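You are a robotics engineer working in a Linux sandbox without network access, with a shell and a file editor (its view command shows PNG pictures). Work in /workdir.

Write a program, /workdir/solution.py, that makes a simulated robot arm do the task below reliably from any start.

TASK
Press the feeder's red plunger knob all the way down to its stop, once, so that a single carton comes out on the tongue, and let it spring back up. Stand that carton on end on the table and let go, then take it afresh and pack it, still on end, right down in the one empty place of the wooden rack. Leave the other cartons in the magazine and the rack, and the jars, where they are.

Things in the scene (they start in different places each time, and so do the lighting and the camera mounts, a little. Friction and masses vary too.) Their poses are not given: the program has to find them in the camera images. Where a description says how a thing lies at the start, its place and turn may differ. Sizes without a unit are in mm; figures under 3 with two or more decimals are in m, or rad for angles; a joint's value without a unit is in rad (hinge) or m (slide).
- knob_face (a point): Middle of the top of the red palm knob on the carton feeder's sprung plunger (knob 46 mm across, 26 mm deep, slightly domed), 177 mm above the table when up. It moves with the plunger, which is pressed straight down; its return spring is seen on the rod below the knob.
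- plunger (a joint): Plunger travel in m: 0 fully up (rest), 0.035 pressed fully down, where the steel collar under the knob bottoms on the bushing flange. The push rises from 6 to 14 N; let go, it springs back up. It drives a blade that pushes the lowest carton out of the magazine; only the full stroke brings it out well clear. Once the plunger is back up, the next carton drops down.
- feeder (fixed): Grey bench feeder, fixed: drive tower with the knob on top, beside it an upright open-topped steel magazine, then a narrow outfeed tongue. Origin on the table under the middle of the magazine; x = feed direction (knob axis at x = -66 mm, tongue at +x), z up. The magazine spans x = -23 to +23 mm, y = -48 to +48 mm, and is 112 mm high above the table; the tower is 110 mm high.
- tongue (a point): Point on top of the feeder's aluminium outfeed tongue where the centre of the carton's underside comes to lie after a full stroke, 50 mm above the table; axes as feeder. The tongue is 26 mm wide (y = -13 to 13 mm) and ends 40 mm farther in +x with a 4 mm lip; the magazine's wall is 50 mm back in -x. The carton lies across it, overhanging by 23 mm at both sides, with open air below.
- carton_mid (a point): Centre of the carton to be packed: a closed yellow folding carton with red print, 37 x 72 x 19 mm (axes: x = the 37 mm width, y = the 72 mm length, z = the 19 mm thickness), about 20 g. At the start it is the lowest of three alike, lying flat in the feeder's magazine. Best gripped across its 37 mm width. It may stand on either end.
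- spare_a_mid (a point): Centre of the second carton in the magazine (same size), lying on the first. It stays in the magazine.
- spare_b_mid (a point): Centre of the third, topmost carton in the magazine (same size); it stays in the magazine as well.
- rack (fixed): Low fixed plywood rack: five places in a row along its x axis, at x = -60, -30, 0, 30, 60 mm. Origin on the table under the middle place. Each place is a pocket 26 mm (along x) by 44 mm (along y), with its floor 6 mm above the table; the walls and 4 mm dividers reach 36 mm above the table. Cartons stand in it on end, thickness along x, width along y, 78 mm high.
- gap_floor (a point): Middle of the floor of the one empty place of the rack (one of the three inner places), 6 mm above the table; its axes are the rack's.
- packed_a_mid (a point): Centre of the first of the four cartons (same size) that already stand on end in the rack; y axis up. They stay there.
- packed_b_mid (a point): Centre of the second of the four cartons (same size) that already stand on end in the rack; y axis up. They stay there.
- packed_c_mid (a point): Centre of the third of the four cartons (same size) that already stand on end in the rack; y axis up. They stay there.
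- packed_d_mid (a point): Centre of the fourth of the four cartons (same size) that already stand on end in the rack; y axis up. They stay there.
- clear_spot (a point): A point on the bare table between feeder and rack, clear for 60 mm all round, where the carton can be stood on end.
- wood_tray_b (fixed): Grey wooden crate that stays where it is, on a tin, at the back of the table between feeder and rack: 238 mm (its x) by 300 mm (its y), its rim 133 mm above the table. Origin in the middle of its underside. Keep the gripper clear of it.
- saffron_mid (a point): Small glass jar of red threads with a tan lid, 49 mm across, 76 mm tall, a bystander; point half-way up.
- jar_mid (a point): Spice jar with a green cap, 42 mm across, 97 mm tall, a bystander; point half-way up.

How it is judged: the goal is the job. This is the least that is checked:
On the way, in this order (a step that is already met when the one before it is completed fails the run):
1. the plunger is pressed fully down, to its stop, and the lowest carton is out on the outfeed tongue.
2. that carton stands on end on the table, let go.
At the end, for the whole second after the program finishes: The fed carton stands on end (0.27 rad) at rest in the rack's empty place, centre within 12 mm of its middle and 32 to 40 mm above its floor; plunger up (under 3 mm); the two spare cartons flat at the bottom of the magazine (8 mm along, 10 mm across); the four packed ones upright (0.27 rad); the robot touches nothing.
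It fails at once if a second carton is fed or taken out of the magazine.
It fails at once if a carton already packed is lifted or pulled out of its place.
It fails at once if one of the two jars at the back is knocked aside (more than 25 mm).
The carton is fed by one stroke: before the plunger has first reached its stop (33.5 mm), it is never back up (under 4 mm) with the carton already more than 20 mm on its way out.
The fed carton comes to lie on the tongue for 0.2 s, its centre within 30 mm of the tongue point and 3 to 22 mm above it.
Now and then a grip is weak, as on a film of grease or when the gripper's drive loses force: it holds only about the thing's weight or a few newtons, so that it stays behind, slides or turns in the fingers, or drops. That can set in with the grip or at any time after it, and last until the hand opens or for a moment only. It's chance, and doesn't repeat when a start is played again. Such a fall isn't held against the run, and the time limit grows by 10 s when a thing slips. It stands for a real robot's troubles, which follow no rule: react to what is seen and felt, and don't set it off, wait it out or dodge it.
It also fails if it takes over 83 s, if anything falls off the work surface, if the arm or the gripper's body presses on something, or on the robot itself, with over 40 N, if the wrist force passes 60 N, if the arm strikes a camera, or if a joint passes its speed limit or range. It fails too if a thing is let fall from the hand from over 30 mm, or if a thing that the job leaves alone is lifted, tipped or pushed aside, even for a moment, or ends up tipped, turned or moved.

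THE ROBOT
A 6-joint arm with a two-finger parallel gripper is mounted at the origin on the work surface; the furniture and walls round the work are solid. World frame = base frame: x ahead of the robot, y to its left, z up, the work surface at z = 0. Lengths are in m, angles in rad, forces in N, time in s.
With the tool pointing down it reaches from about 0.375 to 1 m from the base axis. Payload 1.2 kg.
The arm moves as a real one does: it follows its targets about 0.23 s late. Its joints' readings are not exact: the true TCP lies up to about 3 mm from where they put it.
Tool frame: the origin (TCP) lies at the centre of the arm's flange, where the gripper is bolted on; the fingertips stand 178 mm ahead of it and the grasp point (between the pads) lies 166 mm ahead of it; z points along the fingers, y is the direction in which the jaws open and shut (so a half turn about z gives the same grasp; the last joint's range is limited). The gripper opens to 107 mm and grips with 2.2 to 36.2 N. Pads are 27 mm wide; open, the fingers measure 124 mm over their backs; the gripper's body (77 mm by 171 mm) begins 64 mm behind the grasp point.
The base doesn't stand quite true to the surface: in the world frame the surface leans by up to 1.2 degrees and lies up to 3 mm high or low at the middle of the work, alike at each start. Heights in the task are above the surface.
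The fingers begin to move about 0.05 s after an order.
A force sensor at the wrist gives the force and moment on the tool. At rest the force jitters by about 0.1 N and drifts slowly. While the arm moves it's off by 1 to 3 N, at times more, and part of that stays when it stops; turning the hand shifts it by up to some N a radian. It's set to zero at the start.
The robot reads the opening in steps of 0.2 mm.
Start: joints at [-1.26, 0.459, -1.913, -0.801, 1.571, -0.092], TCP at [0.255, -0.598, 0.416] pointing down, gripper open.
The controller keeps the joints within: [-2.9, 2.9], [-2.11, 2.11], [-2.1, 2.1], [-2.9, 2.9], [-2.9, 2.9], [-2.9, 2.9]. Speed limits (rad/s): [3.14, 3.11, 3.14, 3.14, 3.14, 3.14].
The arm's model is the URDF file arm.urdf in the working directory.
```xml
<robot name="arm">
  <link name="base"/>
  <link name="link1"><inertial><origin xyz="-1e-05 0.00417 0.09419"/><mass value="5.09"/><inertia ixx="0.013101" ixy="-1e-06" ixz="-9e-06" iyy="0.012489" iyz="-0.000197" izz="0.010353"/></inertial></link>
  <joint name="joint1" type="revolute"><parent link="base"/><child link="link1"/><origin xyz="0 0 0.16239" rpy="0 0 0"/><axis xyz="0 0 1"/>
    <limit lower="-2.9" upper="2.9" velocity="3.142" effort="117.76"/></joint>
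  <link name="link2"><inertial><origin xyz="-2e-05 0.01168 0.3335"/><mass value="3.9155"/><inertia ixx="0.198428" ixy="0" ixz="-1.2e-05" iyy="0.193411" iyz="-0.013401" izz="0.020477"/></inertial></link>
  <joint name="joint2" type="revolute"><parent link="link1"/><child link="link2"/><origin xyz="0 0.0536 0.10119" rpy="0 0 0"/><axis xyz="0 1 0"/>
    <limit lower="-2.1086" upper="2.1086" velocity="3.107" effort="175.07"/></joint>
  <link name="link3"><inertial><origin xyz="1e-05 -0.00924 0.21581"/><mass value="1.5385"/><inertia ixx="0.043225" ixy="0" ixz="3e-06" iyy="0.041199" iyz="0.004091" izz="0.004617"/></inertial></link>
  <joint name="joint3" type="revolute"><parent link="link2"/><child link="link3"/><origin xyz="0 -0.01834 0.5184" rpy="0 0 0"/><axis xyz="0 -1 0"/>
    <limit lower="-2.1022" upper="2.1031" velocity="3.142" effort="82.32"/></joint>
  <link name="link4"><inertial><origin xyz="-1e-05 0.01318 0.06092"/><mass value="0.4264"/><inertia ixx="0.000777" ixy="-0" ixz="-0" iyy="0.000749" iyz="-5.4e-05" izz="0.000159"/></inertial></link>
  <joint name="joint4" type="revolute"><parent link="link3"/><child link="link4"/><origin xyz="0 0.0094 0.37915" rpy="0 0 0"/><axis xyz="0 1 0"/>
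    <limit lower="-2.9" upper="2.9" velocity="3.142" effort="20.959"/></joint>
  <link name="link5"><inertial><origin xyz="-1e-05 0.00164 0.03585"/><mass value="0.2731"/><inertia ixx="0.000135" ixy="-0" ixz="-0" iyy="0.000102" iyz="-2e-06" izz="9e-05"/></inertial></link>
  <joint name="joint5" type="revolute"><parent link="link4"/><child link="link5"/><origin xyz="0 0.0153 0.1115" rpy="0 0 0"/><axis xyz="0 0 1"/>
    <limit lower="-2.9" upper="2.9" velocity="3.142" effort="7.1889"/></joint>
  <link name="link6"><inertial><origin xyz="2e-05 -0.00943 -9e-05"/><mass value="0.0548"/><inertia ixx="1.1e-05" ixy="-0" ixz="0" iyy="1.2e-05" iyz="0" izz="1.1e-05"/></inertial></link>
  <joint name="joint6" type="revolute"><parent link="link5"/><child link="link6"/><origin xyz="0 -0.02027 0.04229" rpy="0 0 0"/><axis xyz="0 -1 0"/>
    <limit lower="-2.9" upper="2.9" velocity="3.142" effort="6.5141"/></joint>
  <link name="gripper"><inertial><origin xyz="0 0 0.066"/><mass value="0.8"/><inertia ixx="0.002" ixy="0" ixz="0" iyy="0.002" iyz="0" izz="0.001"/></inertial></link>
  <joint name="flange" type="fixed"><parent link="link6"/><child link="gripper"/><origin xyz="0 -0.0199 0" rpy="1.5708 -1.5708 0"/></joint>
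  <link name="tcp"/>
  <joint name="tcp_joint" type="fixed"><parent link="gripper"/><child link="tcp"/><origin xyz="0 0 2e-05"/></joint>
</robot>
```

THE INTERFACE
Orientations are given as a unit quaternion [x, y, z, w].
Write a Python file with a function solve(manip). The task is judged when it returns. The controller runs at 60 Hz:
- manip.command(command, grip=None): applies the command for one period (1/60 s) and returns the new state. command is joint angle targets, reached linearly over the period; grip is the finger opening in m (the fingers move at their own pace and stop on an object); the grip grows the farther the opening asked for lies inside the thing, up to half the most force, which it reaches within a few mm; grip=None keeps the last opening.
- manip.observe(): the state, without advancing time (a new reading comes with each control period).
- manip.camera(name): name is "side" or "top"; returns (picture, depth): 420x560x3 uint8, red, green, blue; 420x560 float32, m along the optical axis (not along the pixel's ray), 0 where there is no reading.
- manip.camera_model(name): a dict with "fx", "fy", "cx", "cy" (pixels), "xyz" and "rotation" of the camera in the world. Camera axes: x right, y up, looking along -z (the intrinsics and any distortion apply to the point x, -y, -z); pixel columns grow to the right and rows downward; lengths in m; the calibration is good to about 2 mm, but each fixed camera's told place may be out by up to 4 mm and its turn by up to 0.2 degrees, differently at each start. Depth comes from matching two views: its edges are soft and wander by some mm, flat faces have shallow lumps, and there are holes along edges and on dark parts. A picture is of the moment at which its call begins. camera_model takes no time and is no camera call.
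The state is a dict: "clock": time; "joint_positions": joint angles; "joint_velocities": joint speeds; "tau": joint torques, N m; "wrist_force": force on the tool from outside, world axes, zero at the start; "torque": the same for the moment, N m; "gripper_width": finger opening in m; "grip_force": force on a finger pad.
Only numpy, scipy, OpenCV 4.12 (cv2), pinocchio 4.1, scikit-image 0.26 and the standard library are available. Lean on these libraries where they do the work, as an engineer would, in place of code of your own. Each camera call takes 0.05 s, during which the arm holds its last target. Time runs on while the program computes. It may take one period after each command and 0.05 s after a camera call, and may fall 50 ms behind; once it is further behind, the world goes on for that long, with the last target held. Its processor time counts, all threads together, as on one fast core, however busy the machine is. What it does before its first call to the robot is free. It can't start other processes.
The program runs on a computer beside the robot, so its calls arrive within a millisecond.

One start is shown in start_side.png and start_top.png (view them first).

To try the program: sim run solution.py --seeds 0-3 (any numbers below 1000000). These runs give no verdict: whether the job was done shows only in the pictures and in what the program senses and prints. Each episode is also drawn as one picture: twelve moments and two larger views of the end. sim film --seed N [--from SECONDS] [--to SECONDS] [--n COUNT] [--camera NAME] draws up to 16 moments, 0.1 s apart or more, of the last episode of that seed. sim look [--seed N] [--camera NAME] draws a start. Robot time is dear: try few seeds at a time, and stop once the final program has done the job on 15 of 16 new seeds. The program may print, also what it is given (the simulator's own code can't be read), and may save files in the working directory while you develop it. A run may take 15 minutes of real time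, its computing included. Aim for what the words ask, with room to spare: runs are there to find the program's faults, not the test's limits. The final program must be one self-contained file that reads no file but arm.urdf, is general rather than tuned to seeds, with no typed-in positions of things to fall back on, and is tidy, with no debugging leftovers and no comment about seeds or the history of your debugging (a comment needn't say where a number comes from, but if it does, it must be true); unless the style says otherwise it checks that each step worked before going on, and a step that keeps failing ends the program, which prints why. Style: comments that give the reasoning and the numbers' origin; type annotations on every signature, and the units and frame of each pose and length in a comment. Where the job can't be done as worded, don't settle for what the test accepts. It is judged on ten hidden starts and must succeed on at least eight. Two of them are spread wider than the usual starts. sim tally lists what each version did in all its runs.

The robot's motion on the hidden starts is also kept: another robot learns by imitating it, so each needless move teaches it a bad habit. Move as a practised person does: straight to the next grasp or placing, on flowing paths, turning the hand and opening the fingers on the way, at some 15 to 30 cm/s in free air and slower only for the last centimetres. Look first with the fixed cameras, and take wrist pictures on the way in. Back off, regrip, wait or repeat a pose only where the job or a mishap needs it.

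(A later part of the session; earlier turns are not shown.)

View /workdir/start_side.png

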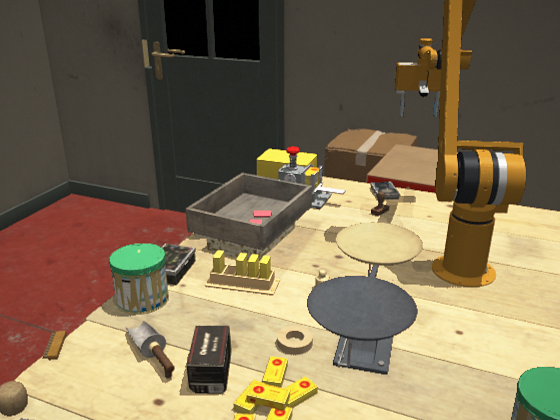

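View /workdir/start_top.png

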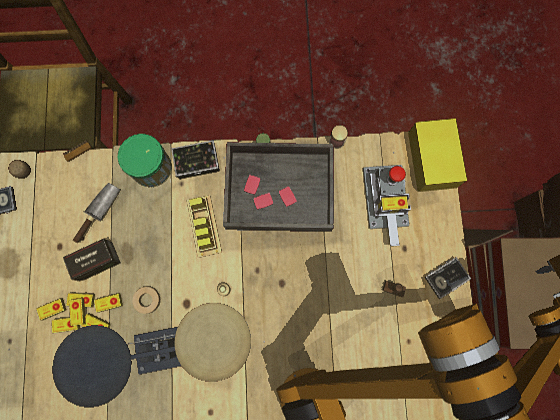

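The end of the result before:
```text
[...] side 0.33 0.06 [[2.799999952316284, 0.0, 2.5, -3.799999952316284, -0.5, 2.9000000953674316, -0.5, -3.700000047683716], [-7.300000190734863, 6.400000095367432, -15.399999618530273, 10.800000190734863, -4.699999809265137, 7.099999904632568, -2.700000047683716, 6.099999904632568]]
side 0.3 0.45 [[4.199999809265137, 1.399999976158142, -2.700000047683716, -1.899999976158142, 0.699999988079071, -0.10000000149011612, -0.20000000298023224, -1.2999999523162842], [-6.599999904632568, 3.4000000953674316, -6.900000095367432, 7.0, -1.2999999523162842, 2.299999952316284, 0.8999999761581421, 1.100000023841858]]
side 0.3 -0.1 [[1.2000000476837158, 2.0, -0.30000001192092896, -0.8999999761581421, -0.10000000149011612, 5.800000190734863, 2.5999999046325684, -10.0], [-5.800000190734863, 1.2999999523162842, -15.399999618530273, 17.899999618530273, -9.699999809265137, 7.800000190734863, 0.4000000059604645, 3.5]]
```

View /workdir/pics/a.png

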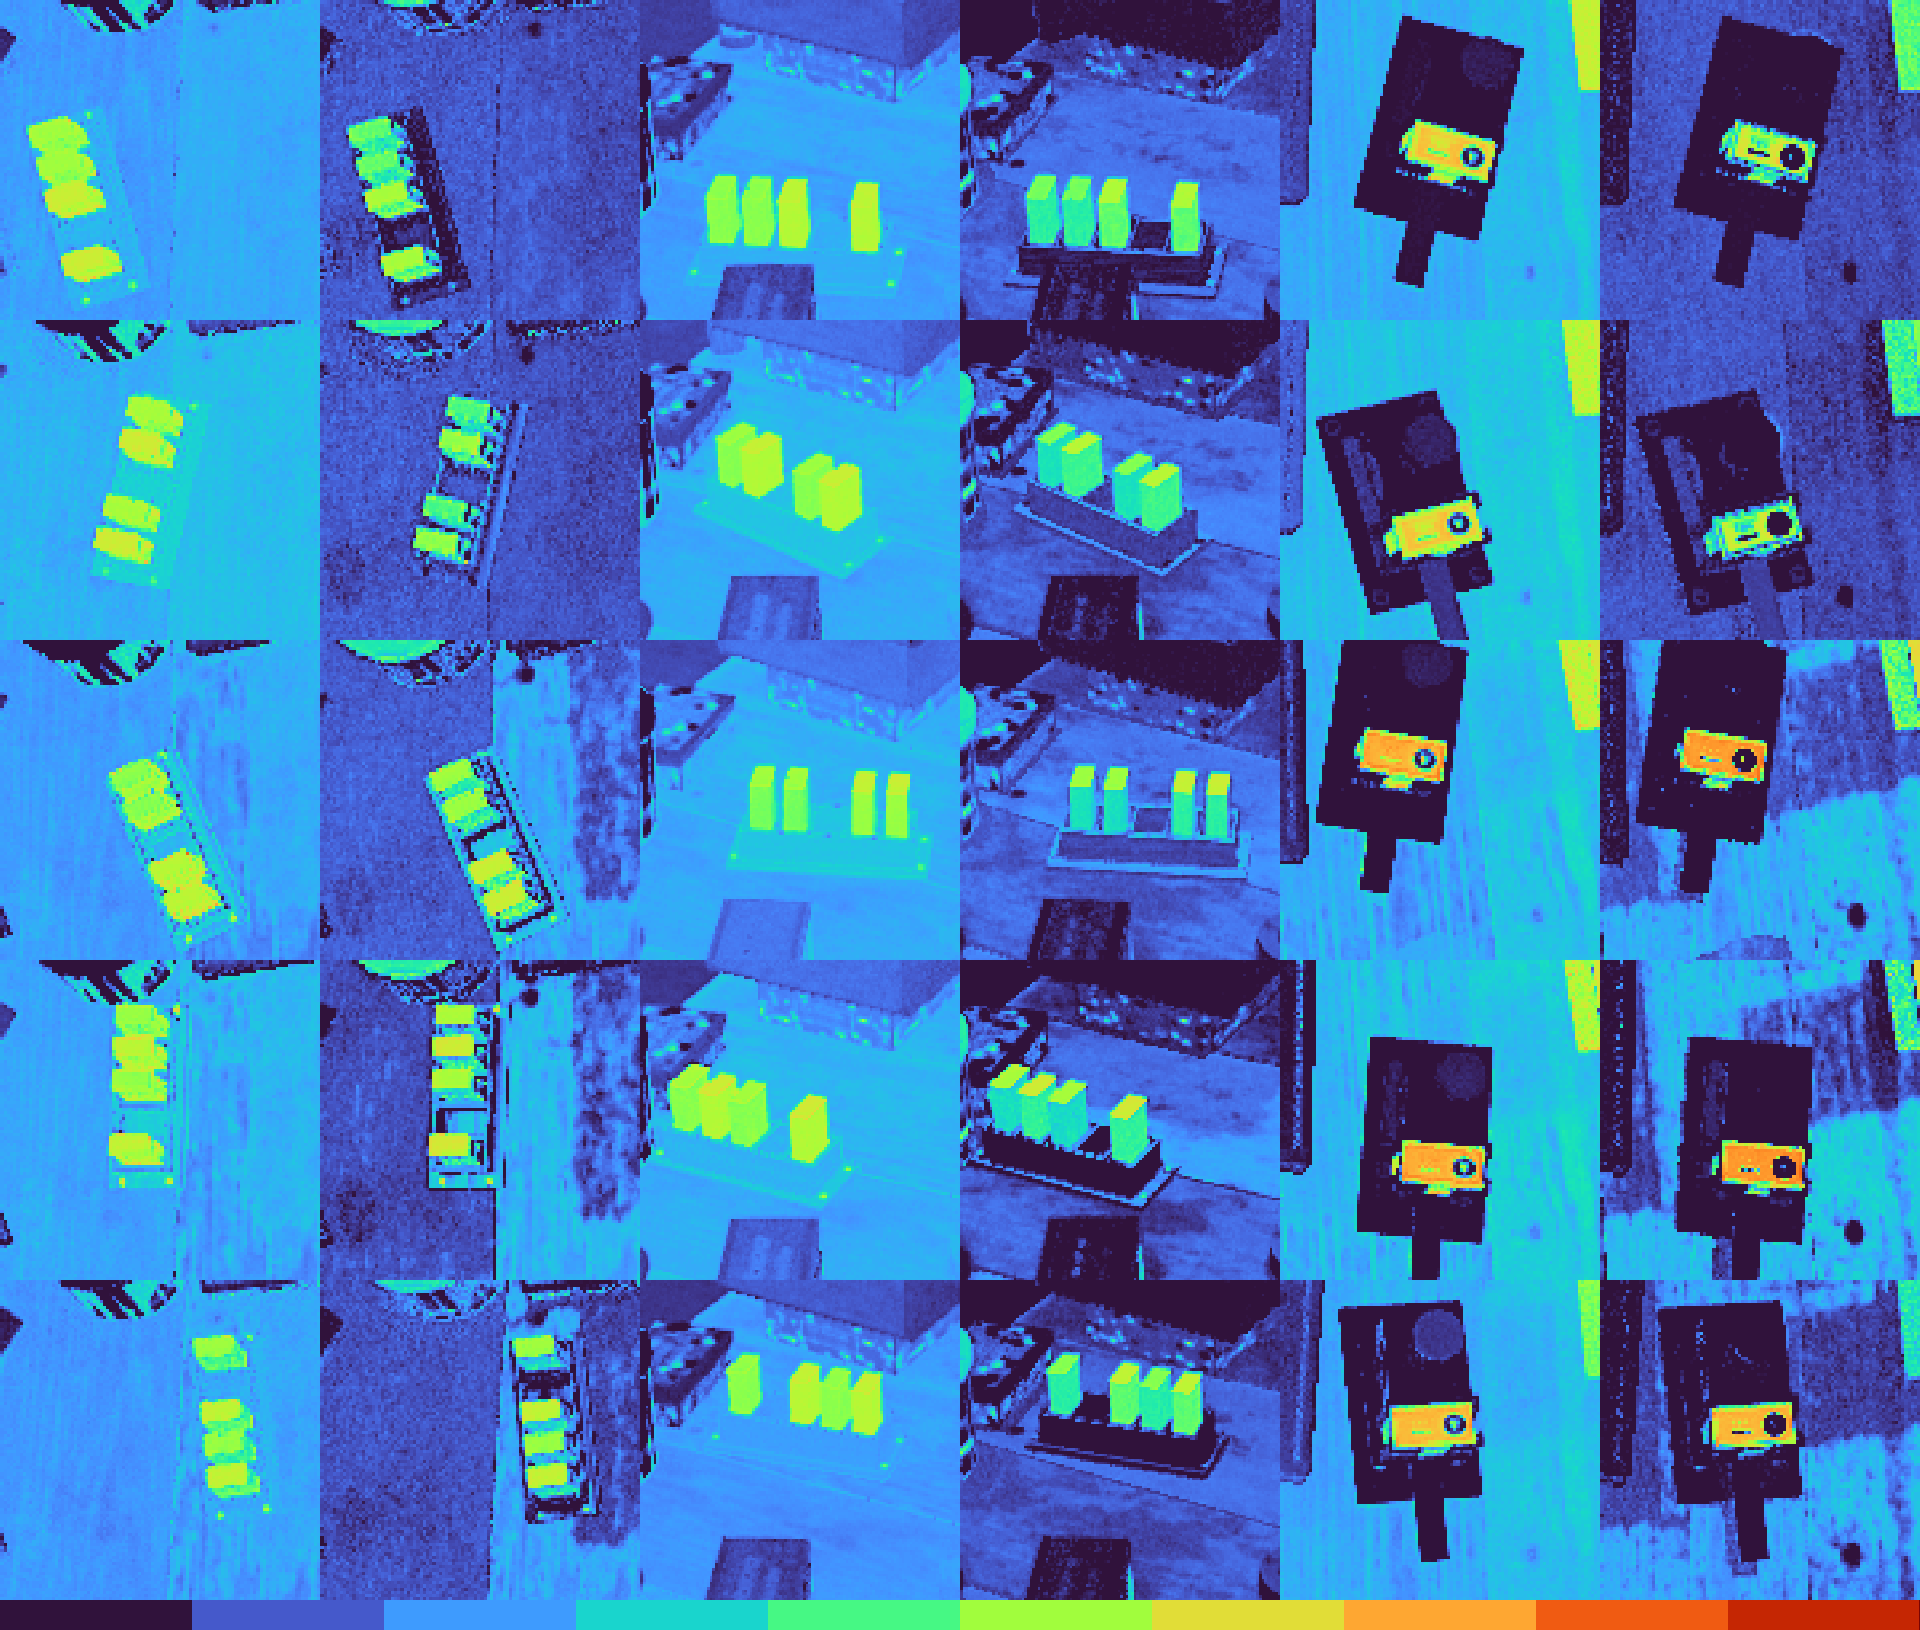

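```bash
cd /workdir; cat > solution.py <<'E'
"""Feed one carton, stand it on end on the table, take it afresh and pack it in the rack.

Units are m, rad, N and s. A pose is a 4x4 matrix. Unless a comment says otherwise, poses and
points are in the TABLE frame: the base frame, tipped and raised so that the table is z = 0.
A "hand" pose has the tool's axes and its origin at the grasp point. A "carton" pose has its
origin in the carton's centre, x along the width, y along the length, z along the thickness.
"""
from __future__ import annotations

import itertools
from dataclasses import dataclass
from typing import Any, Callable, Sequence

import cv2
import numpy as np
import pinocchio as pin
from scipy import ndimage, optimize
from scipy.spatial.transform import Rotation

Array = np.ndarray
cv2.setNumThreads(1)

# Sizes from the task description (m).
CARTON = np.array([0.037, 0.072, 0.019])  # carton frame
KNOB_X, KNOB_TOP, STROKE = -0.066, 0.177, 0.035  # feeder frame
TONGUE_X, TONGUE_TOP = 0.073, 0.050  # feeder frame; x = magazine wall 0.023 + 0.050
PLACES = np.array([-0.06, -0.03, 0.0, 0.03, 0.06])  # x in the rack frame
RACK_FLOOR, RACK_WALL, RACK_TOP = 0.006, 0.036, 0.078  # heights above the table
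GRASP_AHEAD, TIP_AHEAD = 0.166, 0.012  # tool z: flange to grasp point, grasp point to fingertips
PAD_WIDTH, FINGER_THICK = 0.027, 0.0085  # thickness = (124 mm over the backs - 107 mm) / 2
JOINT_RANGE = np.array([2.9, 2.11, 2.1, 2.9, 2.9, 2.9])  # rad, either way
PERIOD = 1 / 60  # s

# Speeds of the grasp point (m/s). TOUCH and CREEP are low because the arm runs on for about
# 0.1 s after a contact is felt.
CRUISE, NEAR, PRESS, TOUCH, CREEP = 0.27, 0.10, 0.05, 0.022, 0.012
TURN_RATE, JOINT_RATE = 1.2, 1.5  # rad/s; the joints' limit is 3.1

JAW_PLAY = 0.024  # m added to the carton's size: 12 mm a side, twice the cameras' worst error
SQUEEZE = 0.012  # m asked for inside the carton: "a few mm" give the full grip
TOP_GRIP = 0.026  # m from a standing carton's centre up to the grasp point: 22 mm of pad bear
UP = np.array([0.0, 0.0, 1.0])


class Failure(Exception):
    """The job cannot go on."""


class Mishap(Exception):
    """A step went wrong; the carton has to be looked for and taken again."""


# ------------------------------------------------------------------------------- geometry

def pose(position: Any, rotation: Array = np.eye(3)) -> Array:
    """Pose(s) from position(s) (m) and rotation matrices, in the frame they are given in."""
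    position = np.asarray(position, float)
    out = np.zeros(np.broadcast_shapes(position.shape[:-1], rotation.shape[:-2]) + (4, 4))
    out[..., :3, :3], out[..., :3, 3], out[..., 3, 3] = rotation, position, 1.0
    return out


def turn(axis: Any, angle: Any) -> Array:
    """Rotation matrices for the angle(s) (rad) about a unit axis."""
    return Rotation.from_rotvec(np.multiply.outer(angle, axis)).as_matrix()


def shifted(poses: Array, offset: Any) -> Array:
    """The poses moved by an offset (m, in the frame the poses are given in)."""
    return pose(poses[..., :3, 3] + offset, poses[..., :3, :3])


def place(poses: Array, points: Array) -> Array:
    """Points (K, 3) (m) of each pose's own frame, in the frame the poses are given in."""
    return points @ np.swapaxes(poses[..., :3, :3], -1, -2) + poses[..., None, :3, 3]


def unit(vector: Array) -> Array:
    return vector / np.linalg.norm(vector, axis=-1, keepdims=True)


def grid(*axes: Any) -> Array:
    """All combinations of the values, one to a row."""
    return np.array(list(itertools.product(*axes)), float)


def corners(size: Any) -> Array:
    """Corners (m) of a box of this size, about its centre."""
    return grid(*[(-0.5, 0.5)] * 3) * size


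def hand_axes(jaw: Array, tilt: float = 0.0) -> Array:
    """Tool rotation with the jaws along `jaw`, turned about it by `tilt` (rad) from down."""
    down = turn(jaw, tilt) @ unit(jaw * jaw[2] - UP)
    return np.column_stack([np.cross(jaw, down), jaw, down])


def on_end(yaw: Any, end: float = 1.0) -> Array:
    """Carton rotation(s): the width along `yaw` (rad), the +y or -y end up."""
    return turn(UP, yaw) @ turn((1, 0, 0), end * np.pi / 2)


def heading(vector: Array) -> float:
    return float(np.arctan2(vector[1], vector[0]))


def finger_boxes(opening: float) -> list[Array]:
    """Corners of the two fingers (m, hand frame); they reach back to the body at z = -0.064."""
    return [grid((-PAD_WIDTH / 2, PAD_WIDTH / 2),
                 (side * opening / 2, side * (opening / 2 + FINGER_THICK)), (-0.064, TIP_AHEAD))
            for side in (-1, 1)]


def finger_points(opening: float) -> Array:
    """Points over the fingers (m, hand frame), for clearance checks."""
    middle = (opening + FINGER_THICK) / 2
    return grid((-PAD_WIDTH / 2, 0, PAD_WIDTH / 2), (-middle, middle), (-0.04, -0.014, TIP_AHEAD))


# Points over the gripper's body (m, hand frame). Depth pictures of it show a slab 52 mm thick
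# and a fitting in the middle of its -x side that makes up the stated 77 mm.
BODY = np.vstack([
    grid(np.linspace(-0.026, 0.026, 4), np.linspace(-0.0855, 0.0855, 11), [-0.066]),
    grid((-0.026, 0.026), np.linspace(-0.0855, 0.0855, 7), (-0.09, -0.12, -0.16)),
    grid([-0.052], (-0.03, 0.0, 0.03), (-0.066, -0.09, -0.12))])
CARTON_POINTS = grid((-0.5, 0.5), (-0.5, 0.0, 0.5), (-0.5, 0.5)) * CARTON  # m, carton frame


# ----------------------------------------------------------------------------- kinematics

class Kinematics:
    """The arm's model, with the wrist folded back towards the base (joint 5 negative).

    Pointing down with the wrist stretched outwards, as at the start, the elbow's limit keeps
    the hand 0.6 m from the base; the tongue and the free table lie well inside that.
    """

    def __init__(self) -> None:
        self.model = pin.buildModelFromUrdf("arm.urdf")
        self.data = self.model.createData()
        self.tcp = self.model.getFrameId("tcp")
        self.table = np.eye(4)  # pose of the table frame in the base frame
        at = [joint.translation for joint in self.model.jointPlacements]  # m, in the parent link
        self.shoulder = at[1][2] + at[2][2]
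        self.upper, self.fore, self.wrist = at[3][2], at[4][2], at[5][2] + at[6][2]
        self.aside = sum(at[i][1] for i in range(2, 6))  # of the wrist from the base axis
        self.tool = GRASP_AHEAD - at[6][1] - self.model.frames[self.tcp].placement.translation[1]

    def hand(self, joints: Array) -> Array:
        """Hand pose at these joint angles."""
        pin.framesForwardKinematics(self.model, self.data, joints)
        flange = self.data.oMf[self.tcp].homogeneous  # base frame
        return np.linalg.inv(self.table) @ flange @ pose(GRASP_AHEAD * UP)

    def solve(self, hands: Array) -> tuple[Array, Array, Array]:
        """Joint angles (N, 6) for hand poses (N, 4, 4), and balls that cover the arm's links:
        centres (N, K, 3) and radii (K) (m). Closed form, as thousands of poses are weighed
        at once. A pose out of reach gets an elbow angle of pi, which is out of range."""
        base = self.table @ hands  # base frame, as is everything down to the return
        jaw, along = base[:, :3, 1], base[:, :3, 2]
        wrist = base[:, :3, 3] - self.tool * along
        radius = np.maximum(np.hypot(wrist[:, 0], wrist[:, 1]), self.aside)
        q1 = np.arctan2(wrist[:, 1], wrist[:, 0]) - np.arcsin(self.aside / radius)
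        out = np.column_stack([np.cos(q1), np.sin(q1), np.zeros_like(q1)])
        side = np.cross(UP, out)  # the axis of joints 2 to 4
        q5 = -np.arccos(np.clip(-np.vecdot(along, side), -1, 1))
        link4 = unit(np.cross(side, along))  # the axis of joint 5
        joint4 = wrist - self.wrist * link4
        far, high = np.vecdot(joint4, out), joint4[:, 2] - self.shoulder
        cosine = (far**2 + high**2 - self.upper**2 - self.fore**2) / (2 * self.upper * self.fore)
        bend = np.arccos(np.where(np.abs(cosine) < 0.97, cosine, -1.0))
        q2 = np.arctan2(far, high) - np.arctan2(self.fore * np.sin(bend),
                                                self.upper + self.fore * np.cos(bend))
        q4 = (np.arctan2(np.vecdot(link4, out), link4[:, 2]) - q2 - bend + np.pi) % (2 * np.pi) - np.pi
        q6 = np.arctan2(np.vecdot(jaw, link4), -np.vecdot(jaw, np.cross(link4, along)))
        elbow = (self.upper * np.sin(q2)[:, None] * out
                 + (self.shoulder + self.upper * np.cos(q2))[:, None] * UP)
        # Radii and sideways extents of the links are read off the cameras' pictures.
        balls = [(wrist - 0.025 * along, 0.027)]
        balls += [(wrist - s * self.wrist * link4, 0.027) for s in (0.0, 0.25, 0.5, 0.75)]
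        balls += [(joint4 - s * side, 0.036) for s in (0.0, 0.04, 0.08)]
        balls += [((1 - s) * (joint4 - 0.045 * side) + s * (elbow + 0.015 * side), 0.025)
                  for s in np.linspace(0.1, 0.9, 9)]
        balls += [(elbow + s * side, 0.06) for s in (0.02, 0.07, 0.12)]
        centres = np.stack([centre for centre, _ in balls], axis=1)
        return (np.column_stack([q1, q2, -bend, q4, q5, q6]),
                place(np.linalg.inv(self.table), centres), np.array([r for _, r in balls]))

    @staticmethod
    def in_range(joints: Array, margin: float = 0.04) -> Array:
        """Whether joint angles keep `margin` (rad) from the limits, and keep the wrist 0.35 rad
        from its singular poses, where a small move of the hand would whirl it round."""
        return ((np.abs(joints) < JOINT_RANGE - margin).all(-1)
                & (np.abs(np.sin(joints[..., 4])) > np.sin(0.35)))


# --------------------------------------------------------------------------------- vision

@dataclass
class Shot:
    """One picture with its camera."""
    colour: Array
    depth: Array  # m along the optical axis, 0 for none
    lens: Array  # fx, fy, cx, cy (pixels)
    camera: Array  # camera pose: x right, y down, z ahead

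    def project(self, points: Array) -> Array:
        """Pixel (column, row) of points (m)."""
        local = (points - self.camera[:3, 3]) @ self.camera[:3, :3]
        return local[..., :2] / local[..., 2:] * self.lens[:2] + self.lens[2:]

    def rays(self, rows: Array, columns: Array) -> Array:
        """Ray of each pixel, scaled to 1 m of depth."""
        local = np.stack([(columns - self.lens[2]) / self.lens[0],
                          (rows - self.lens[3]) / self.lens[1], np.ones(np.shape(rows))], -1)
        return local @ self.camera[:3, :3].T

    def at_height(self, mask: Array, height: float) -> Array:
        """Points (m) of the masked pixels if they lie at this height: finer than the depth."""
        rays = self.rays(*np.nonzero(mask))
        return self.camera[:3, 3] + rays * ((height - self.camera[2, 3]) / rays[:, 2:])

    def cloud(self) -> Array:
        """Point (m) of every pixel. A hole takes the nearest depth beside it, which errs
        towards larger things; a wide hole gives a point far under the table."""
        depth = np.where(self.depth > 0, self.depth, 9.0).astype(np.float32)
        depth = np.where(self.depth > 0, depth, cv2.erode(depth, np.ones((3, 3), np.uint8)))
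        depth = cv2.medianBlur(depth, 3)
        return self.camera[:3, 3] + self.rays(*np.indices(depth.shape)) * depth[..., None]

    def yellow(self, window: tuple[slice, slice] = np.s_[:, :]) -> tuple[Array, Array]:
        """How far each pixel is carton (0 to 1), and whether its colour can tell at all.

        The measure is a ratio, so shade hardly alters it: wood gives up to 0.33, cartons 0.48
        and more. The orange arm (about 0.46) and the red print are redder, and say nothing."""
        red, green, blue = np.moveaxis(self.colour[window].astype(np.float32), -1, 0)
        measure = (np.minimum(red, green) - blue) / (np.maximum(red, green) + 5)
        reddish = (green < 0.80 * red) & (measure < 0.58) & (blue < 0.42 * red)
        return np.where(reddish, 0, np.clip((measure - 0.33) / 0.17, 0, 1)), ~reddish


def blobs(mask: Array, least: int) -> list[Array]:
    """Masks of the connected parts with at least this many pixels, largest first."""
    _, labels, stats, _ = cv2.connectedComponentsWithStats(mask.astype(np.uint8))
    areas = stats[:, cv2.CC_STAT_AREA]
    return [labels == i for i in np.argsort(-areas) if i > 0 and areas[i] >= least]


def grown(mask: Array, pixels: int) -> Array:
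    return cv2.dilate(mask.astype(np.uint8), np.ones((2 * pixels + 1,) * 2, np.uint8)) > 0


def long_axis(points: Array) -> tuple[Array, float, Array]:
    """Centre (m), heading of the long side (rad) and (long, short) sides (m) of the smallest
    rectangle round the points, seen from above."""
    centre, sides, degrees = cv2.minAreaRect(points[:, :2].astype(np.float32))
    yaw = np.radians(degrees) + (np.pi / 2 if sides[1] > sides[0] else 0.0)
    return np.array(centre), float(yaw), np.sort(sides)[::-1]


class Outline:
    """The yellow pixels near a point in one picture, to be compared with boxes drawn there."""

    def __init__(self, shot: Shot, centre: Array, radius: float, before: Shot | None = None,
                 hiding: Sequence[Array] = ()) -> None:
        """Look within `radius` (m) of `centre` (m). Left out is whatever may hide a carton or be
        taken for it: things well in front, the `hiding` boxes (corners, m), what was yellow `before`."""
        self.shot = shot
        distance = (centre - shot.camera[:3, 3]) @ shot.camera[:3, 2]
        middle, reach = shot.project(centre)[::-1], radius * shot.lens[0] / distance
        low = np.clip(middle - reach, 0, np.array(shot.depth.shape) - 2).astype(int)
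        high = np.clip(middle + reach, low + 2, shot.depth.shape).astype(int)
        window = np.s_[low[0]:high[0], low[1]:high[1]]
        yellow, telling = shot.yellow(window)
        depth = shot.depth[window]
        telling &= ~grown((depth > 0) & (depth < distance - 0.075), 2)
        if before is not None:
            telling &= ~grown(before.yellow(window)[0] > 0.4, 1)
        self.pixels = (np.argwhere(telling) + low)[:, ::-1].astype(np.float32)
        self.seen = yellow[telling]
        if len(hiding):
            free = self.drawn(hiding, blur=2.0) == 0
            self.pixels, self.seen = self.pixels[free], self.seen[free]

    def drawn(self, boxes: Sequence[Array], blur: float = 1.5) -> Array:
        """How far the boxes (corners, m) cover each pixel, with edges `blur` pixels wide."""
        inside = np.full(len(self.pixels), -np.inf, np.float32)
        for box in boxes:
            hull = cv2.convexHull(self.shot.project(box).astype(np.float32))[:, 0]
            edges = unit(np.roll(hull, -1, axis=0) - hull)
            normals = edges[:, ::-1] * np.float32([-1, 1])
            depths = normals @ self.pixels.T - np.vecdot(normals, hull)[:, None]
            inside = np.maximum(inside, depths.min(0))
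        return np.clip(0.5 + inside / blur, 0, 1)

    def misfit(self, boxes: Sequence[Array]) -> float:
        """The share of drawn or seen yellow that is not both: 0 for a match, 1 for none.
        Under 30 pixels, a fifth of a carton, are too few to tell by."""
        drawn = self.drawn(boxes)
        both, either = np.minimum(drawn, self.seen).sum(), np.maximum(drawn, self.seen).sum()
        return float(1 - both / either) if both > 30 else 1.0


def fit(outlines: Sequence[Outline], boxes: Callable[[Array], Sequence[Array]], spread: Any,
        start: Any = 0.0) -> Array:
    """The values for which boxes(values) best cover the yellow. Each is expected within its
    `spread` (m or rad) of zero, which settles what the pictures leave open."""
    spread = np.asarray(spread, float)

    def residuals(scaled: Array, blur: float) -> Array:
        now = boxes((scaled - 10) * spread)
        return np.concatenate([o.drawn(now, blur) - o.seen for o in outlines] + [0.5 * (scaled - 10)])

    scaled = 10 + start / spread  # kept away from zero, as the solver's steps are relative
    for blur in (4.0, 1.5):  # wide edges draw the boxes in from afar, narrow ones set them
        scaled = optimize.leastsq(residuals, scaled, (blur,), epsfcn=1e-6, ftol=1e-3, xtol=1e-4,
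                                  maxfev=12 * (len(spread) + 1), factor=0.1, full_output=True)[0]
    return (scaled - 10) * spread


def carton_box(carton: Array) -> list[Array]:
    return [place(carton, corners(CARTON))]


def nudged(start: Array, x: float, y: float, yaw: float, z: float = 0.0) -> Array:
    """A pose moved by x, y, z (m) and turned by yaw (rad) about the vertical through it."""
    return pose(start[:3, 3] + (x, y, z), turn(UP, yaw) @ start[:3, :3])


def find_table(top: Shot) -> tuple[Array, float]:
    """Pose of the table in the base frame from a shot in that frame, and the factor that puts
    the depth right. The depth gives the lean well but the height only to 8 mm; the height is
    stated to be within 3 mm of zero at the middle of the work, and is felt later."""
    points = top.cloud()[::3, ::3].reshape(-1, 3)
    points = points[(np.abs(points[:, 2]) < 0.03) & (points[:, 0] > 0.2)
                    & (np.hypot(points[:, 0], points[:, 1]) < 0.8)]
    middle = np.append(points[:, :2].mean(0), 0.0)
    terms = np.column_stack([points[:, :2] - middle[:2], np.ones(len(points))])
    keep = np.ones(len(points), bool)
    for _ in range(6):
        plane = np.linalg.lstsq(terms[keep], points[keep, 2], rcond=None)[0]
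        off = points[:, 2] - terms @ plane
        keep = np.abs(off) < 2.5 * off[keep].std()
    lean = Rotation.from_rotvec([plane[1], -plane[0], 0.0]).as_matrix()
    return pose(middle - lean @ middle, lean), top.camera[2, 3] / (top.camera[2, 3] - plane[2])


def find_feeder(top: Shot, height: Array) -> Array:
    """Feeder pose: the knob fixes its place, the cartons beside it and the tongue its turn."""
    red, green, blue = np.moveaxis(top.colour.astype(np.float32), -1, 0)
    is_red = (red > 70) & (np.maximum(green, blue) < 0.45 * red)
    is_grey = np.ptp(top.colour, axis=-1) < 0.2 * top.colour.max(-1)
    yellow = top.yellow()[0] > 0.5
    stack_top = TONGUE_TOP + 3 * CARTON[2]
    stacks = top.at_height(yellow & (np.abs(height - stack_top) < 0.02), stack_top)
    greys = top.at_height(is_grey & (height > 0.02) & (height < 0.075), TONGUE_TOP)
    for blob in blobs(is_red & grown(np.abs(height - KNOB_TOP) < 0.025, 5), 80):
        rim = top.at_height(ndimage.binary_fill_holes(blob), KNOB_TOP - 0.009)  # under the dome
        knob = np.append(rim[:, :2].mean(0), 0.0)
        stack = stacks[np.linalg.norm((stacks - knob)[:, :2], axis=1) < 0.10]
        if np.abs(long_axis(rim)[2] - 0.046).max() > 0.01 or len(stack) < 60:
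            continue
        yaw = heading(long_axis(stack)[0] - knob[:2])
        for _ in range(3):
            local = (greys - knob) @ turn(UP, yaw) + (KNOB_X, 0, 0)  # feeder frame
            tongue = local[(np.abs(local[:, 0] - 0.09) < 0.02) & (np.abs(local[:, 1]) < 0.028)]
            if len(tongue) > 40:  # the tongue's outer end, clear of the grey base plate
                yaw += heading(tongue.mean(0) - (KNOB_X, 0, 0))
        return pose(knob, turn(UP, yaw)) @ pose((-KNOB_X, 0, 0))
    raise Failure("the feeder's knob and magazine are not to be seen")


def packed_boxes(rack: Array, gap: int) -> list[Array]:
    """Corners (m) of what shows of the four packed cartons above the rack's walls."""
    size = (CARTON[2], CARTON[0], RACK_TOP - RACK_WALL)
    return [place(rack, corners(size) + (x, 0, (RACK_TOP + RACK_WALL) / 2))
            for x in np.delete(PLACES, gap)]


def fit_rack(shot: Shot, rack: Array, gap: int, spread: Any) -> tuple[Array, float]:
    """Rack pose as this shot shows it, within `spread` (x, y in m, yaw) of `rack`; the misfit."""
    outline = Outline(shot, rack[:3, 3] + 0.06 * UP, 0.09)
    rack = nudged(rack, *fit([outline], lambda v: packed_boxes(nudged(rack, *v), gap), spread))
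    return rack, outline.misfit(packed_boxes(rack, gap))


def find_rack(top: Shot, height: Array) -> tuple[Array, int]:
    """Rack pose and the index of its empty place, from the row of standing cartons."""
    tall = (top.yellow()[0] > 0.5) & (height > RACK_WALL + 0.012)
    found = []
    for group in blobs(grown(tall, 9), 800):  # 9 pixels from each side bridge the empty place
        centre, yaw, sides = long_axis(top.at_height(group & tall, RACK_TOP - 0.01))
        if abs(sides[0] - np.ptp(PLACES) - CARTON[2]) < 0.025 and sides[1] < 0.065:
            rack = pose((*centre, 0), turn(UP, yaw))
            outline = Outline(top, rack[:3, 3] + 0.06 * UP, 0.09)
            gap = min((1, 2, 3), key=lambda i: outline.misfit(packed_boxes(rack, i)))
            found.append((*fit_rack(top, rack, gap, (0.01, 0.01, 0.1)), gap))
    rack, misfit, gap = min(found, key=lambda f: f[1], default=(None, 1.0, 0))
    if misfit > 0.45:
        raise Failure("no row of four cartons with one empty place is to be seen")
    return rack, gap


# ------------------------------------------------------------------------------- planning

class Space:
    """Distance to the things on the table, each taken as solid from its top down."""

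    CELL = 0.006  # m
    LOW, HIGH = np.array([0.0, -0.66, 0.0]), np.array([0.9, 0.66, 0.23])  # m, the mapped part

    def __init__(self, cloud: Array) -> None:
        shape = np.round((self.HIGH - self.LOW) / self.CELL).astype(int)
        # Under 12 mm is the depth's noise; over the top of the map there is only the arm.
        points = cloud[((cloud > self.LOW + 0.012) & (cloud < self.HIGH - self.CELL)).all(-1)]
        heights = np.zeros(shape[:2])
        cells = np.round((points - self.LOW) / self.CELL).astype(int)
        np.maximum.at(heights, (cells[:, 0], cells[:, 1]), points[:, 2])
        free = np.arange(shape[2]) * self.CELL >= heights[..., None]
        self.field = ndimage.distance_transform_edt(free, self.CELL).astype(np.float32) - self.CELL / 2

    def distance(self, points: Array) -> Array:
        """Distance (m) from points (m) to the nearest thing, the table itself aside."""
        cells = np.moveaxis((points - self.LOW) / self.CELL + 0.5, -1, 0).astype(int)
        inside = self.field.take(np.ravel_multi_index(cells, self.field.shape, mode="clip"))
        return inside + np.maximum(points[..., 2] - self.HIGH[2], 0)


class Planner:
    """Chooses poses and paths that the arm reaches, clear of what stands on the table."""

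    AMPLE = 0.025  # m of clearance, beyond which more is worth nothing

    def __init__(self, kinematics: Kinematics, space: Space, eye: Array) -> None:
        self.kinematics, self.space = kinematics, space
        self.eye = eye  # m, the top camera

    def clearance(self, hands: Array, extra: Array = np.empty((0, 3))) -> Array:
        """Least clearance (m) of arm, gripper body and `extra` points (m, hand frame) at each
        hand pose, at most AMPLE; -1 if the pose is out of range."""
        joints, centres, radii = self.kinematics.solve(hands)
        good = self.kinematics.in_range(joints)
        hands, centres = hands[good], centres[good]
        points = place(hands, np.vstack([BODY, extra]))
        links = np.minimum(self.space.distance(centres), centres[..., 2]) - radii
        # The forearm's balls follow the eight of the wrist; the body can swing up against them.
        local = np.abs((centres[:, 8:13] - hands[:, None, :3, 3]) @ hands[:, :3, :3] + 0.113 * UP)
        own = np.linalg.norm(np.maximum(local - (0.026, 0.0855, 0.05), 0), axis=-1) - 0.015
        out = np.full(len(good), -1.0)
        out[good] = np.column_stack([self.space.distance(points), points[:, :len(BODY), 2],
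                                     links, own]).min(1)
        return np.minimum(out, self.AMPLE)

    def view(self, hands: Array, targets: Array) -> Array:
        """How far (m) the arm's links keep from the top camera's line to each target (m)."""
        _, centres, radii = self.kinematics.solve(hands)
        across = np.cross(centres - self.eye, unit(targets - self.eye)[..., None, :])
        return (np.linalg.norm(across, axis=-1) - radii).min(1)

    def arc(self, start: Array, goal: Array, leave: Array, arrive: Array, extra: Array) -> Array:
        """Hand poses on the shortest clear curve that sets out along `leave` and comes in along
        `arrive`. `extra` points (m, hand frame) must keep clear too. Curves bow towards the
        base for choice: a carton that slips there falls on free table."""
        u = np.linspace(0, 1, 41)[:, None]
        a, b = start[:3, 3], goal[:3, 3]
        inward = -unit((a + b) * (1, 1, 0))
        swing = Rotation.from_matrix(start[:3, :3].T @ goal[:3, :3]).as_rotvec()
        rotations = start[:3, :3] @ Rotation.from_rotvec(u * u * (3 - 2 * u) * swing).as_matrix()
        span = np.linalg.norm(b - a)
        curves = np.array([
            (1 - u)**3 * a + 3 * u * (1 - u)**2 * (a + first * leave)
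            + 3 * u**2 * (1 - u) * (b - last * arrive) + u**3 * b
            + 16 * u**2 * (1 - u)**2 * bow * inward
            for first, last, bow in grid(span * np.array([0.12, 0.3, 0.6]),
                                         span * np.array([0.15, 0.3, 0.6]), (0, 0.03, 0.06, 0.1, -0.04))])
        paths = pose(curves, rotations)
        clear = self.clearance(paths[:, ::2].reshape(-1, 4, 4), extra).reshape(len(paths), -1)
        if not (clear > -1).all(1).any():
            raise Failure("the arm cannot follow any path to the next pose")
        lengths = np.linalg.norm(np.diff(curves, axis=1), axis=-1).sum(1)
        # 1 mm of clearance lacking at one of the 21 checks weighs as much as 5 mm of path.
        return paths[np.argmin(lengths + 5 * (self.AMPLE - clear).sum(1))]

    def set_down(self, held: Array, rests: Array, rise: float, start: Array,
                 onward: Array) -> tuple[Array, float]:
        """Best hand pose in which to set the carton down, and its cost (m; infinite for none).

        `held` is the carton's pose in the hand frame, `rests` the rotations it may be set down
        in, `rise` (m) its centre's height then. The way from the hand pose `start` and on to
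        the point `onward` (m) should be short, the carton in the top camera's sight, and there
        must be room to take it from above."""
        spots = grid(np.arange(0.2, 0.7, 0.015), np.arange(-0.45, 0.45, 0.03), [0.0])
        way = (np.linalg.norm((spots - start[:3, 3])[:, :2], axis=1)
               + np.linalg.norm((spots - onward)[:, :2], axis=1))
        free = np.flatnonzero((self.space.distance(spots) > 0.06) & (np.hypot(*spots.T[:2]) > 0.33))
        free = free[np.argsort(way[free])[:90]]
        cartons = pose(spots[free, None] + rise * UP, rests).reshape(-1, 4, 4)
        hands = cartons @ np.linalg.inv(held)
        swing = np.arccos(np.clip((np.sum(hands[:, :3, :3] * start[:3, :3], (1, 2)) - 1) / 2, -1, 1))
        cost = np.repeat(way[free], len(rests)) + 0.15 * swing
        keep = (hands[:, 2, 2] < -0.2) & (swing < 2.4)
        keep[keep] = self.kinematics.in_range(self.kinematics.solve(hands[keep])[0])
        if not keep.any():
            return start, np.inf
        cartons, hands, cost = cartons[keep], hands[keep], cost[keep]
        width = cartons[:, :3, 0] * np.where(np.vecdot(cartons[:, :3, 0], hands[:, :3, 1]) < -0.5, -1, 1)[:, None]
        above = pose(cartons[:, :3, 3] + TOP_GRIP * UP,
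                     np.stack([np.cross(width, -UP), width, np.broadcast_to(-UP, width.shape)], -1))
        clear = np.min([self.clearance(h) for h in (hands, shifted(hands, 0.03 * UP), above)], 0)
        sight = np.minimum(self.view(hands, cartons[:, :3, 3]), 0.025)
        cost += 30 * (self.AMPLE - clear) + 6 * (0.025 - np.maximum(sight, -0.01))
        cost[clear < 0.008] = np.inf
        return hands[np.argmin(cost)], float(cost.min())

    def stand(self, held: Array, start: Array, onward: Array) -> tuple[Array, float]:
        """As set_down, on end, with the end up that is nearer to the gripper's body."""
        rests = on_end(np.radians(np.arange(0, 360, 7.5)), -np.sign(held[2, 1]))
        return self.set_down(held, rests, CARTON[1] / 2, start, onward)

    def grips(self, carton: Array, jaw_now: Array) -> list[tuple[float, Array, float]]:
        """Grips by one end of a lying carton: cost (m), hand pose and the size gripped (m).

        The hand leans over that end, so that after the quarter turn that stands the carton up
        it leans the other way instead of lying flat on the table."""
        across = 0 if abs(carton[2, 0]) < abs(carton[2, 2]) else 2
        jaw = carton[:3, across] * np.copysign(1, carton[:3, across] @ jaw_now)
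        found = []
        for flip, end, degrees in itertools.product((1, -1), (1, -1), (0, 20, 30, 37, 45, 55)):
            outward, lean = end * carton[:3, 1], np.radians(degrees)
            axes = hand_axes(flip * jaw, lean * np.sign(np.cross(flip * jaw, UP) @ outward))
            # 22 mm along and 5 mm up keep the fingertips off the tongue, which ends 13 mm along.
            hand = pose(carton[:3, 3] + 0.022 * outward + 0.005 * UP, axes)
            lowest = place(hand, finger_points(CARTON[across] + JAW_PLAY))[:, 2].min()
            hand = shifted(hand, max(0.004 - lowest, 0) * UP)
            both = np.array([hand, hand @ pose(-0.04 * UP)])
            clear = self.clearance(both).min()
            tips = place(both, finger_points(CARTON[across] + JAW_PLAY)).reshape(-1, 3)
            clear = min(clear, 0.008 + self.space.distance(tips).min())
            if clear > 0:
                found.append((30 * (self.AMPLE - clear) + 0.4 * (flip < 0), hand, CARTON[across]))
        return sorted(found, key=lambda grip: grip[0])
E
cat > off.py <<'E'
import sys,time,pickle,numpy as np
from solution import *
np.set_printoptions(precision=3,suppress=True,linewidth=160)
def shot(d,n,table=np.eye(4),sc=1):
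    m=d[n+'_m'];cam=pose(m['xyz'],Rotation.from_quat(m['rotation']).as_matrix()*(1,-1,-1))
    return Shot(d[n][0][0],d[n][0][1]*sc,np.array([m[k] for k in('fx','fy','cx','cy')]),np.linalg.inv(table)@cam)
K=Kinematics()
q=np.array([.3,.7,-1.5,2.2,-1.1,.8]);print(K.solve(K.hand(q)[None])[0])
for i in range(8):
    d=pickle.load(open(f'data/s{i}.pkl','rb'));t=[time.process_time()]
    T,sc=find_table(shot(d,'top'));K.table=T;top=shot(d,'top',T,sc);side=shot(d,'side',T);c=top.cloud();t.append(time.process_time())
    F=find_feeder(top,c[...,2]);t.append(time.process_time())
    R,g=find_rack(top,c[...,2]);t.append(time.process_time())
    R2,mf=fit_rack(side,R,g,(.02,.02,.1));t.append(time.process_time())
    S=Space(c.reshape(-1,3));t.append(time.process_time())
    print(i,T[2],sc,'F',F[:2,3],np.degrees(heading(F[:3,0])).round(1),'R',R[:2,3],np.degrees([heading(R[:3,0]),heading(R2[:3,0])]),g,(R2-R)[:2,3]*1e3,fit_rack(top,R,g,(.01,.01,.1))[1],mf,np.diff(t))
    P=Planner(K,S,top.camera[:3,3]);C=F@pose((TONGUE_X,0,TONGUE_TOP+.0095))
    for cost,h,w in P.grips(C,np.array([1.,0,0])):
        if h[0,1]<0: continue
        t0=time.process_time();s,c2=P.stand(np.linalg.inv(h)@C,h,R[:3,3]);cc=s@np.linalg.inv(h)@C
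        print('   tilt %.0f clr %.0f view %.0f| cost %.2f'%(np.degrees(np.arcsin(h[1,2])),25-cost/30*1e3,1e3*P.view(h[None],C[:3,3])[0],c2),cc[:2,3],'yaw %.0f clr %.0f view %.0f'%(np.degrees(heading(s[:3,1])),1e3*P.clearance(s[None])[0],1e3*P.view(s[None],cc[:3,3])[0]),K.solve(s[None])[0][0],'%.3f'%(time.process_time()-t0))
E
OMP_NUM_THREADS=1 python off.py
```

```text
[[ 0.3  0.7 -1.5  2.2 -1.1 -0.8]]
0 [-0.009 -0.003  1.     0.004] 1.0030463363535844 F [ 0.499 -0.217] 163.7 R [0.466 0.458] [17.345 19.65 ] 1 [-10.587  13.391] 0.14717525243759155 0.19398480653762817 [0.064 0.044 0.051 0.021 0.265]
   tilt 35 clr 13 view 95| cost 0.94 [0.44 0.3 ] yaw 38 clr 25 view 79 [ 0.801  1.181 -1.344  2.385 -0.664 -1.809] 0.046
   tilt 43 clr 13 view 112| cost 0.92 [0.44 0.3 ] yaw 15 clr 25 view 51 [ 0.737  1.251 -1.187  2.711 -0.894 -2.197] 0.035
   tilt 52 clr 13 view 129| cost 0.92 [0.425 0.27 ] yaw -0 clr 25 view 26 [ 0.642  1.184 -1.275  2.658 -1.096 -2.309] 0.038
   tilt -35 clr 12 view -7| cost 0.90 [ 0.38 -0.09] yaw -38 clr 25 view 151 [-0.846  1.05  -1.955  1.957 -2.464 -1.262] 0.045
   tilt 0 clr 11 view -0| cost 0.71 [ 0.35 -0.12] yaw -15 clr 25 view 27 [-0.546  0.857 -1.932  1.93  -1.564 -1.286] 0.098
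   tilt 19 clr 11 view 50| cost 1.17 [0.53 0.33] yaw 97 clr 22 view 22 [ 0.606  0.801 -1.975  0.764 -1.128 -0.177] 0.032
   tilt 29 clr 11 view 77| cost 1.04 [0.47 0.3 ] yaw 52 clr 22 view 82 [ 0.787  1.085 -1.457  1.962 -0.542 -1.319] 0.037
   tilt -19 clr 11 view -17| cost 1.34 [ 0.38 -0.06] yaw -45 clr 10 view 173 [-0.887  1.165 -2.032  1.785 -2.77  -1.288] 0.038
   tilt -29 clr 11 view -18| cost 1.06 [0.47 0.3 ] yaw -128 clr 22 view 82 [ 0.787  1.085 -1.457  1.962 -0.542  1.822] 0.048
   tilt 0 clr 5 view -12| cost 0.82 [0.335 0.09 ] yaw -15 clr 25 view 1 [ 0.148  0.85  -1.969  1.902 -1.57  -1.981] 0.097
   tilt -43 clr 3 view 13| cost 0.90 [ 0.38 -0.09] yaw -38 clr 25 view 134 [-0.793  0.973 -1.966  1.914 -2.338 -1.378] 0.056
1 [-0.007 -0.     1.     0.003] 1.0031291486773874 F [ 0.45  -0.203] -166.8 R [0.503 0.401] [167.915 168.023] 2 [ 0.653 -2.384] 0.15512466430664062 0.14193755388259888 [0.027 0.04  0.026 0.015 0.22 ]
   tilt 0 clr 13 view 18| cost 0.69 [ 0.335 -0.09 ] yaw 15 clr 25 view 23 [-0.481  0.848 -1.972  1.898 -1.568 -0.828] 0.092
   tilt 19 clr 13 view 63| cost 1.19 [ 0.47 -0.36] yaw 82 clr 25 view 63 [-1.023  0.817 -1.98   0.879 -2.389  0.409] 0.029
   tilt 29 clr 13 view 81| cost 1.10 [0.395 0.33 ] yaw 45 clr 20 view 107 [ 0.933  1.203 -1.404  2.357 -0.547 -1.857] 0.034
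   tilt 36 clr 13 view 91| cost 0.95 [0.395 0.33 ] yaw 45 clr 25 view 94 [ 0.906  1.145 -1.427  2.302 -0.66  -1.769] 0.039
   tilt -19 clr 11 view -32| cost 1.19 [ 0.38 -0.06] yaw -45 clr 19 view 173 [-0.888  1.169 -2.03   1.788 -2.773 -1.282] 0.033
   tilt -29 clr 11 view -42| cost 1.06 [ 0.335 -0.06 ] yaw -30 clr 19 view 164 [-0.915  1.192 -2.031  2.073 -2.495 -0.886] 0.049
   tilt -36 clr 11 view -34| cost 0.88 [ 0.335 -0.03 ] yaw -15 clr 25 view 152 [-0.757  1.141 -1.99   2.147 -2.346 -0.842] 0.063
   tilt 0 clr 5 view 1| cost 0.82 [0.335 0.09 ] yaw 15 clr 25 view -4 [ 0.152  0.841 -2.002  1.875 -1.572 -1.461] 0.101
2 [-0.007 -0.001  1.     0.003] 1.004016574240591 F [ 0.445 -0.23 ] 166.3 R [0.508 0.379] [21.485 24.074] 3 [-2.441 13.15 ] 0.16178685426712036 0.16204386949539185 [0.032 0.056 0.036 0.025 0.225]
   tilt 19 clr 17 view 72| cost 1.28 [ 0.44 -0.39] yaw 90 clr 25 view 83 [-1.146  0.889 -1.83   1.156 -2.594  0.657] 0.038
   tilt -19 clr 17 view -5| cost 1.20 [0.38 0.27] yaw -7 clr 14 view 45 [ 0.037  0.954 -1.989  1.347 -2.755 -2.03 ] 0.040
   tilt -29 clr 17 view -4| cost 1.02 [ 0.335 -0.03 ] yaw -23 clr 19 view 162 [-0.825  1.203 -2.024  2.112 -2.471 -0.831] 0.056
   tilt -36 clr 17 view 5| cost 0.83 [ 0.38 -0.09] yaw -45 clr 25 view 146 [-0.856  0.998 -2.019  1.792 -2.487 -1.454] 0.062
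   tilt 29 clr 13 view 98| cost 0.98 [ 0.35 -0.12] yaw 7 clr 25 view 66 [ 0.007  0.944 -2.043  1.52  -0.536 -1.326] 0.046
   tilt 36 clr 13 view 115| cost 0.96 [ 0.335 -0.12 ] yaw -0 clr 22 view 71 [-0.03   0.959 -2.013  1.707 -0.645 -1.521] 0.054
   tilt 0 clr 13 view 6| cost 0.77 [0.335 0.06 ] yaw -15 clr 25 view -0 [ 0.063  0.843 -1.994  1.881 -1.57  -1.895] 0.109
   tilt 0 clr 11 view 21| cost 0.67 [ 0.32 -0.12] yaw -15 clr 25 view 24 [-0.594  0.838 -2.011  1.868 -1.566 -1.239] 0.102
   tilt -43 clr 10 view 24| cost 0.84 [ 0.35 -0.09] yaw -38 clr 25 view 133 [-0.86   0.985 -2.033  1.898 -2.33  -1.286] 0.063
3 [-0.012 -0.006  1.     0.005] 1.0050323307554627 F [ 0.481 -0.27 ] -178.5 R [0.456 0.408] [173.846 174.727] 1 [ 3.791 -1.766] 0.14622348546981812 0.17337274551391602 [0.026 0.041 0.025 0.014 0.186]
   tilt 37 clr 17 view 66| cost 0.97 [ 0.335 -0.15 ] yaw -0 clr 25 view 47 [-0.117  0.921 -2.03   1.618 -0.647 -1.377] 0.034
   tilt 0 clr 13 view -2| cost 0.71 [ 0.38 -0.15] yaw -0 clr 25 view 26 [-0.562  0.892 -1.799  2.028 -1.559 -1.009] 0.081
   tilt 20 clr 13 view 39| cost 1.26 [ 0.335 -0.18 ] yaw -0 clr 15 view 69 [-0.121  0.978 -2.037  1.383 -0.361 -1.223] 0.024
   tilt 30 clr 13 view 56| cost 0.97 [ 0.335 -0.18 ] yaw -0 clr 25 view 46 [-0.165  0.923 -2.043  1.477 -0.539 -1.245] 0.030
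   tilt -20 clr 13 view -44| cost 1.23 [ 0.38 -0.12] yaw -52 clr 15 view 173 [-1.004  1.147 -1.994  1.8   -2.769 -1.328] 0.031
   tilt -30 clr 13 view -35| cost 0.92 [ 0.38 -0.12] yaw -38 clr 25 view 164 [-0.934  1.148 -1.888  2.115 -2.542 -1.06 ] 0.039
   tilt -37 clr 13 view -47| cost 0.91 [ 0.365 -0.12 ] yaw -15 clr 25 view 158 [-0.859  1.17  -1.782  2.398 -2.282 -0.735] 0.041
   tilt -45 clr 13 view -47| cost 0.91 [ 0.38 -0.12] yaw -23 clr 25 view 139 [-0.816  1.066 -1.812  2.224 -2.259 -1.009] 0.050
   tilt -55 clr 13 view -28| cost 0.91 [ 0.38 -0.12] yaw -23 clr 25 view 108 [-0.753  0.982 -1.832  2.142 -2.125 -1.143] 0.054
   tilt 0 clr 11 view -16| cost 0.84 [ 0.38 -0.18] yaw -0 clr 25 view -3 [-0.533  0.888 -1.815  2.017 -1.559 -1.038] 0.068
4 [-0.009 -0.002  1.     0.004] 0.9949004041635823 F [ 0.532 -0.18 ] 165.9 R [0.467 0.378] [21.187 24.975] 2 [2.042 8.575] 0.19409066438674927 0.24310070276260376 [0.034 0.054 0.067 0.02  0.23 ]
   tilt 19 clr 17 view 30| cost 1.15 [ 0.455 -0.3  ] yaw 90 clr 24 view 79 [-1.014  0.81  -2.054  0.892 -2.489  0.514] 0.037
   tilt 0 clr 17 view -23| cost 0.74 [0.335 0.09 ] yaw -15 clr 24 view 2 [ 0.148  0.85  -1.97   1.902 -1.57  -1.981] 0.115
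   tilt 29 clr 13 view 58| cost 1.03 [ 0.335 -0.15 ] yaw -0 clr 21 view 67 [-0.078  0.972 -2.018  1.597 -0.526 -1.415] 0.044
   tilt 36 clr 13 view 76| cost 0.97 [ 0.305 -0.18 ] yaw -7 clr 25 view 58 [-0.218  0.93  -2.05   1.625 -0.647 -1.426] 0.053
   tilt 43 clr 13 view 95| cost 0.86 [0.395 0.24 ] yaw 15 clr 24 view 74 [ 0.709  1.16  -1.461  2.506 -0.883 -2.165] 0.061
   tilt 53 clr 13 view 114| cost 0.84 [0.53 0.3 ] yaw 22 clr 25 view 30 [ 0.613  1.233 -1.006  2.634 -0.98  -1.837] 0.075
   tilt 0 clr 11 view -19| cost 0.64 [ 0.365 -0.12 ] yaw -15 clr 25 view 25 [-0.526  0.868 -1.891  1.96  -1.564 -1.306] 0.112
5 [-0.007 -0.001  1.     0.003] 1.0018498208629705 F [ 0.451 -0.205] 172.4 R [0.537 0.403] [-1.81  -1.257] 1 [0.73  4.416] 0.1846531629562378 0.15828394889831543 [0.032 0.05  0.03  0.016 0.175]
   tilt 20 clr 13 view 73| cost 1.01 [0.44 0.3 ] yaw 52 clr 22 view 103 [ 0.86   1.136 -1.493  1.937 -0.358 -1.41 ] 0.023
   tilt 30 clr 13 view 99| cost 0.94 [0.44 0.3 ] yaw 52 clr 25 view 88 [ 0.83   1.083 -1.51   1.977 -0.534 -1.401] 0.029
   tilt 37 clr 13 view 115| cost 0.94 [0.44 0.3 ] yaw 52 clr 25 view 75 [ 0.802  1.048 -1.519  2.002 -0.658 -1.384] 0.040
   tilt 44 clr 13 view 131| cost 0.90 [ 0.335 -0.09 ] yaw -0 clr 25 view 62 [ 0.003  0.928 -2.013  1.781 -0.784 -1.575] 0.041
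   tilt -20 clr 13 view -5| cost 1.25 [ 0.38 -0.06] yaw -45 clr 15 view 172 [-0.888  1.168 -2.031  1.787 -2.773 -1.283] 0.038
   tilt -30 clr 13 view -6| cost 1.08 [0.395 0.45 ] yaw -23 clr 25 view 13 [ 0.571  0.775 -1.954  1.03  -2.089 -2.81 ] 0.042
   tilt -37 clr 13 view 3| cost 0.88 [ 0.32 -0.09] yaw -23 clr 25 view 156 [-0.936  1.15  -1.981  2.183 -2.319 -0.789] 0.065
   tilt 54 clr 13 view 146| cost 0.90 [0.44 0.3 ] yaw 7 clr 25 view 26 [ 0.682  1.201 -1.195  2.673 -1.063 -2.213] 0.063
   tilt 0 clr 11 view 23| cost 0.70 [ 0.32 -0.09] yaw -7 clr 25 view 21 [-0.515  0.833 -2.035  1.85  -1.567 -1.187] 0.113
   tilt 0 clr 11 view 4| cost 0.79 [0.335 0.06 ] yaw -7 clr 25 view -1 [ 0.065  0.842 -2.002  1.875 -1.57  -1.766] 0.106
   tilt -44 clr 5 view 21| cost 0.86 [ 0.35 -0.09] yaw -38 clr 25 view 133 [-0.86   0.985 -2.033  1.898 -2.33  -1.286] 0.059
Traceback (most recent call last):
  File "/workdir/off.py", line 13, in <module>
    R,g=find_rack(top,c[...,2]);t.append(time.process_time())
        ~~~~~~~~~^^^^^^^^^^^^^^
  File "/workdir/solution.py", line 400, in find_rack
    raise Failure("no row of four cartons with one empty place is to be seen")
solution.Failure: no row of four cartons with one empty place is to be seen
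```

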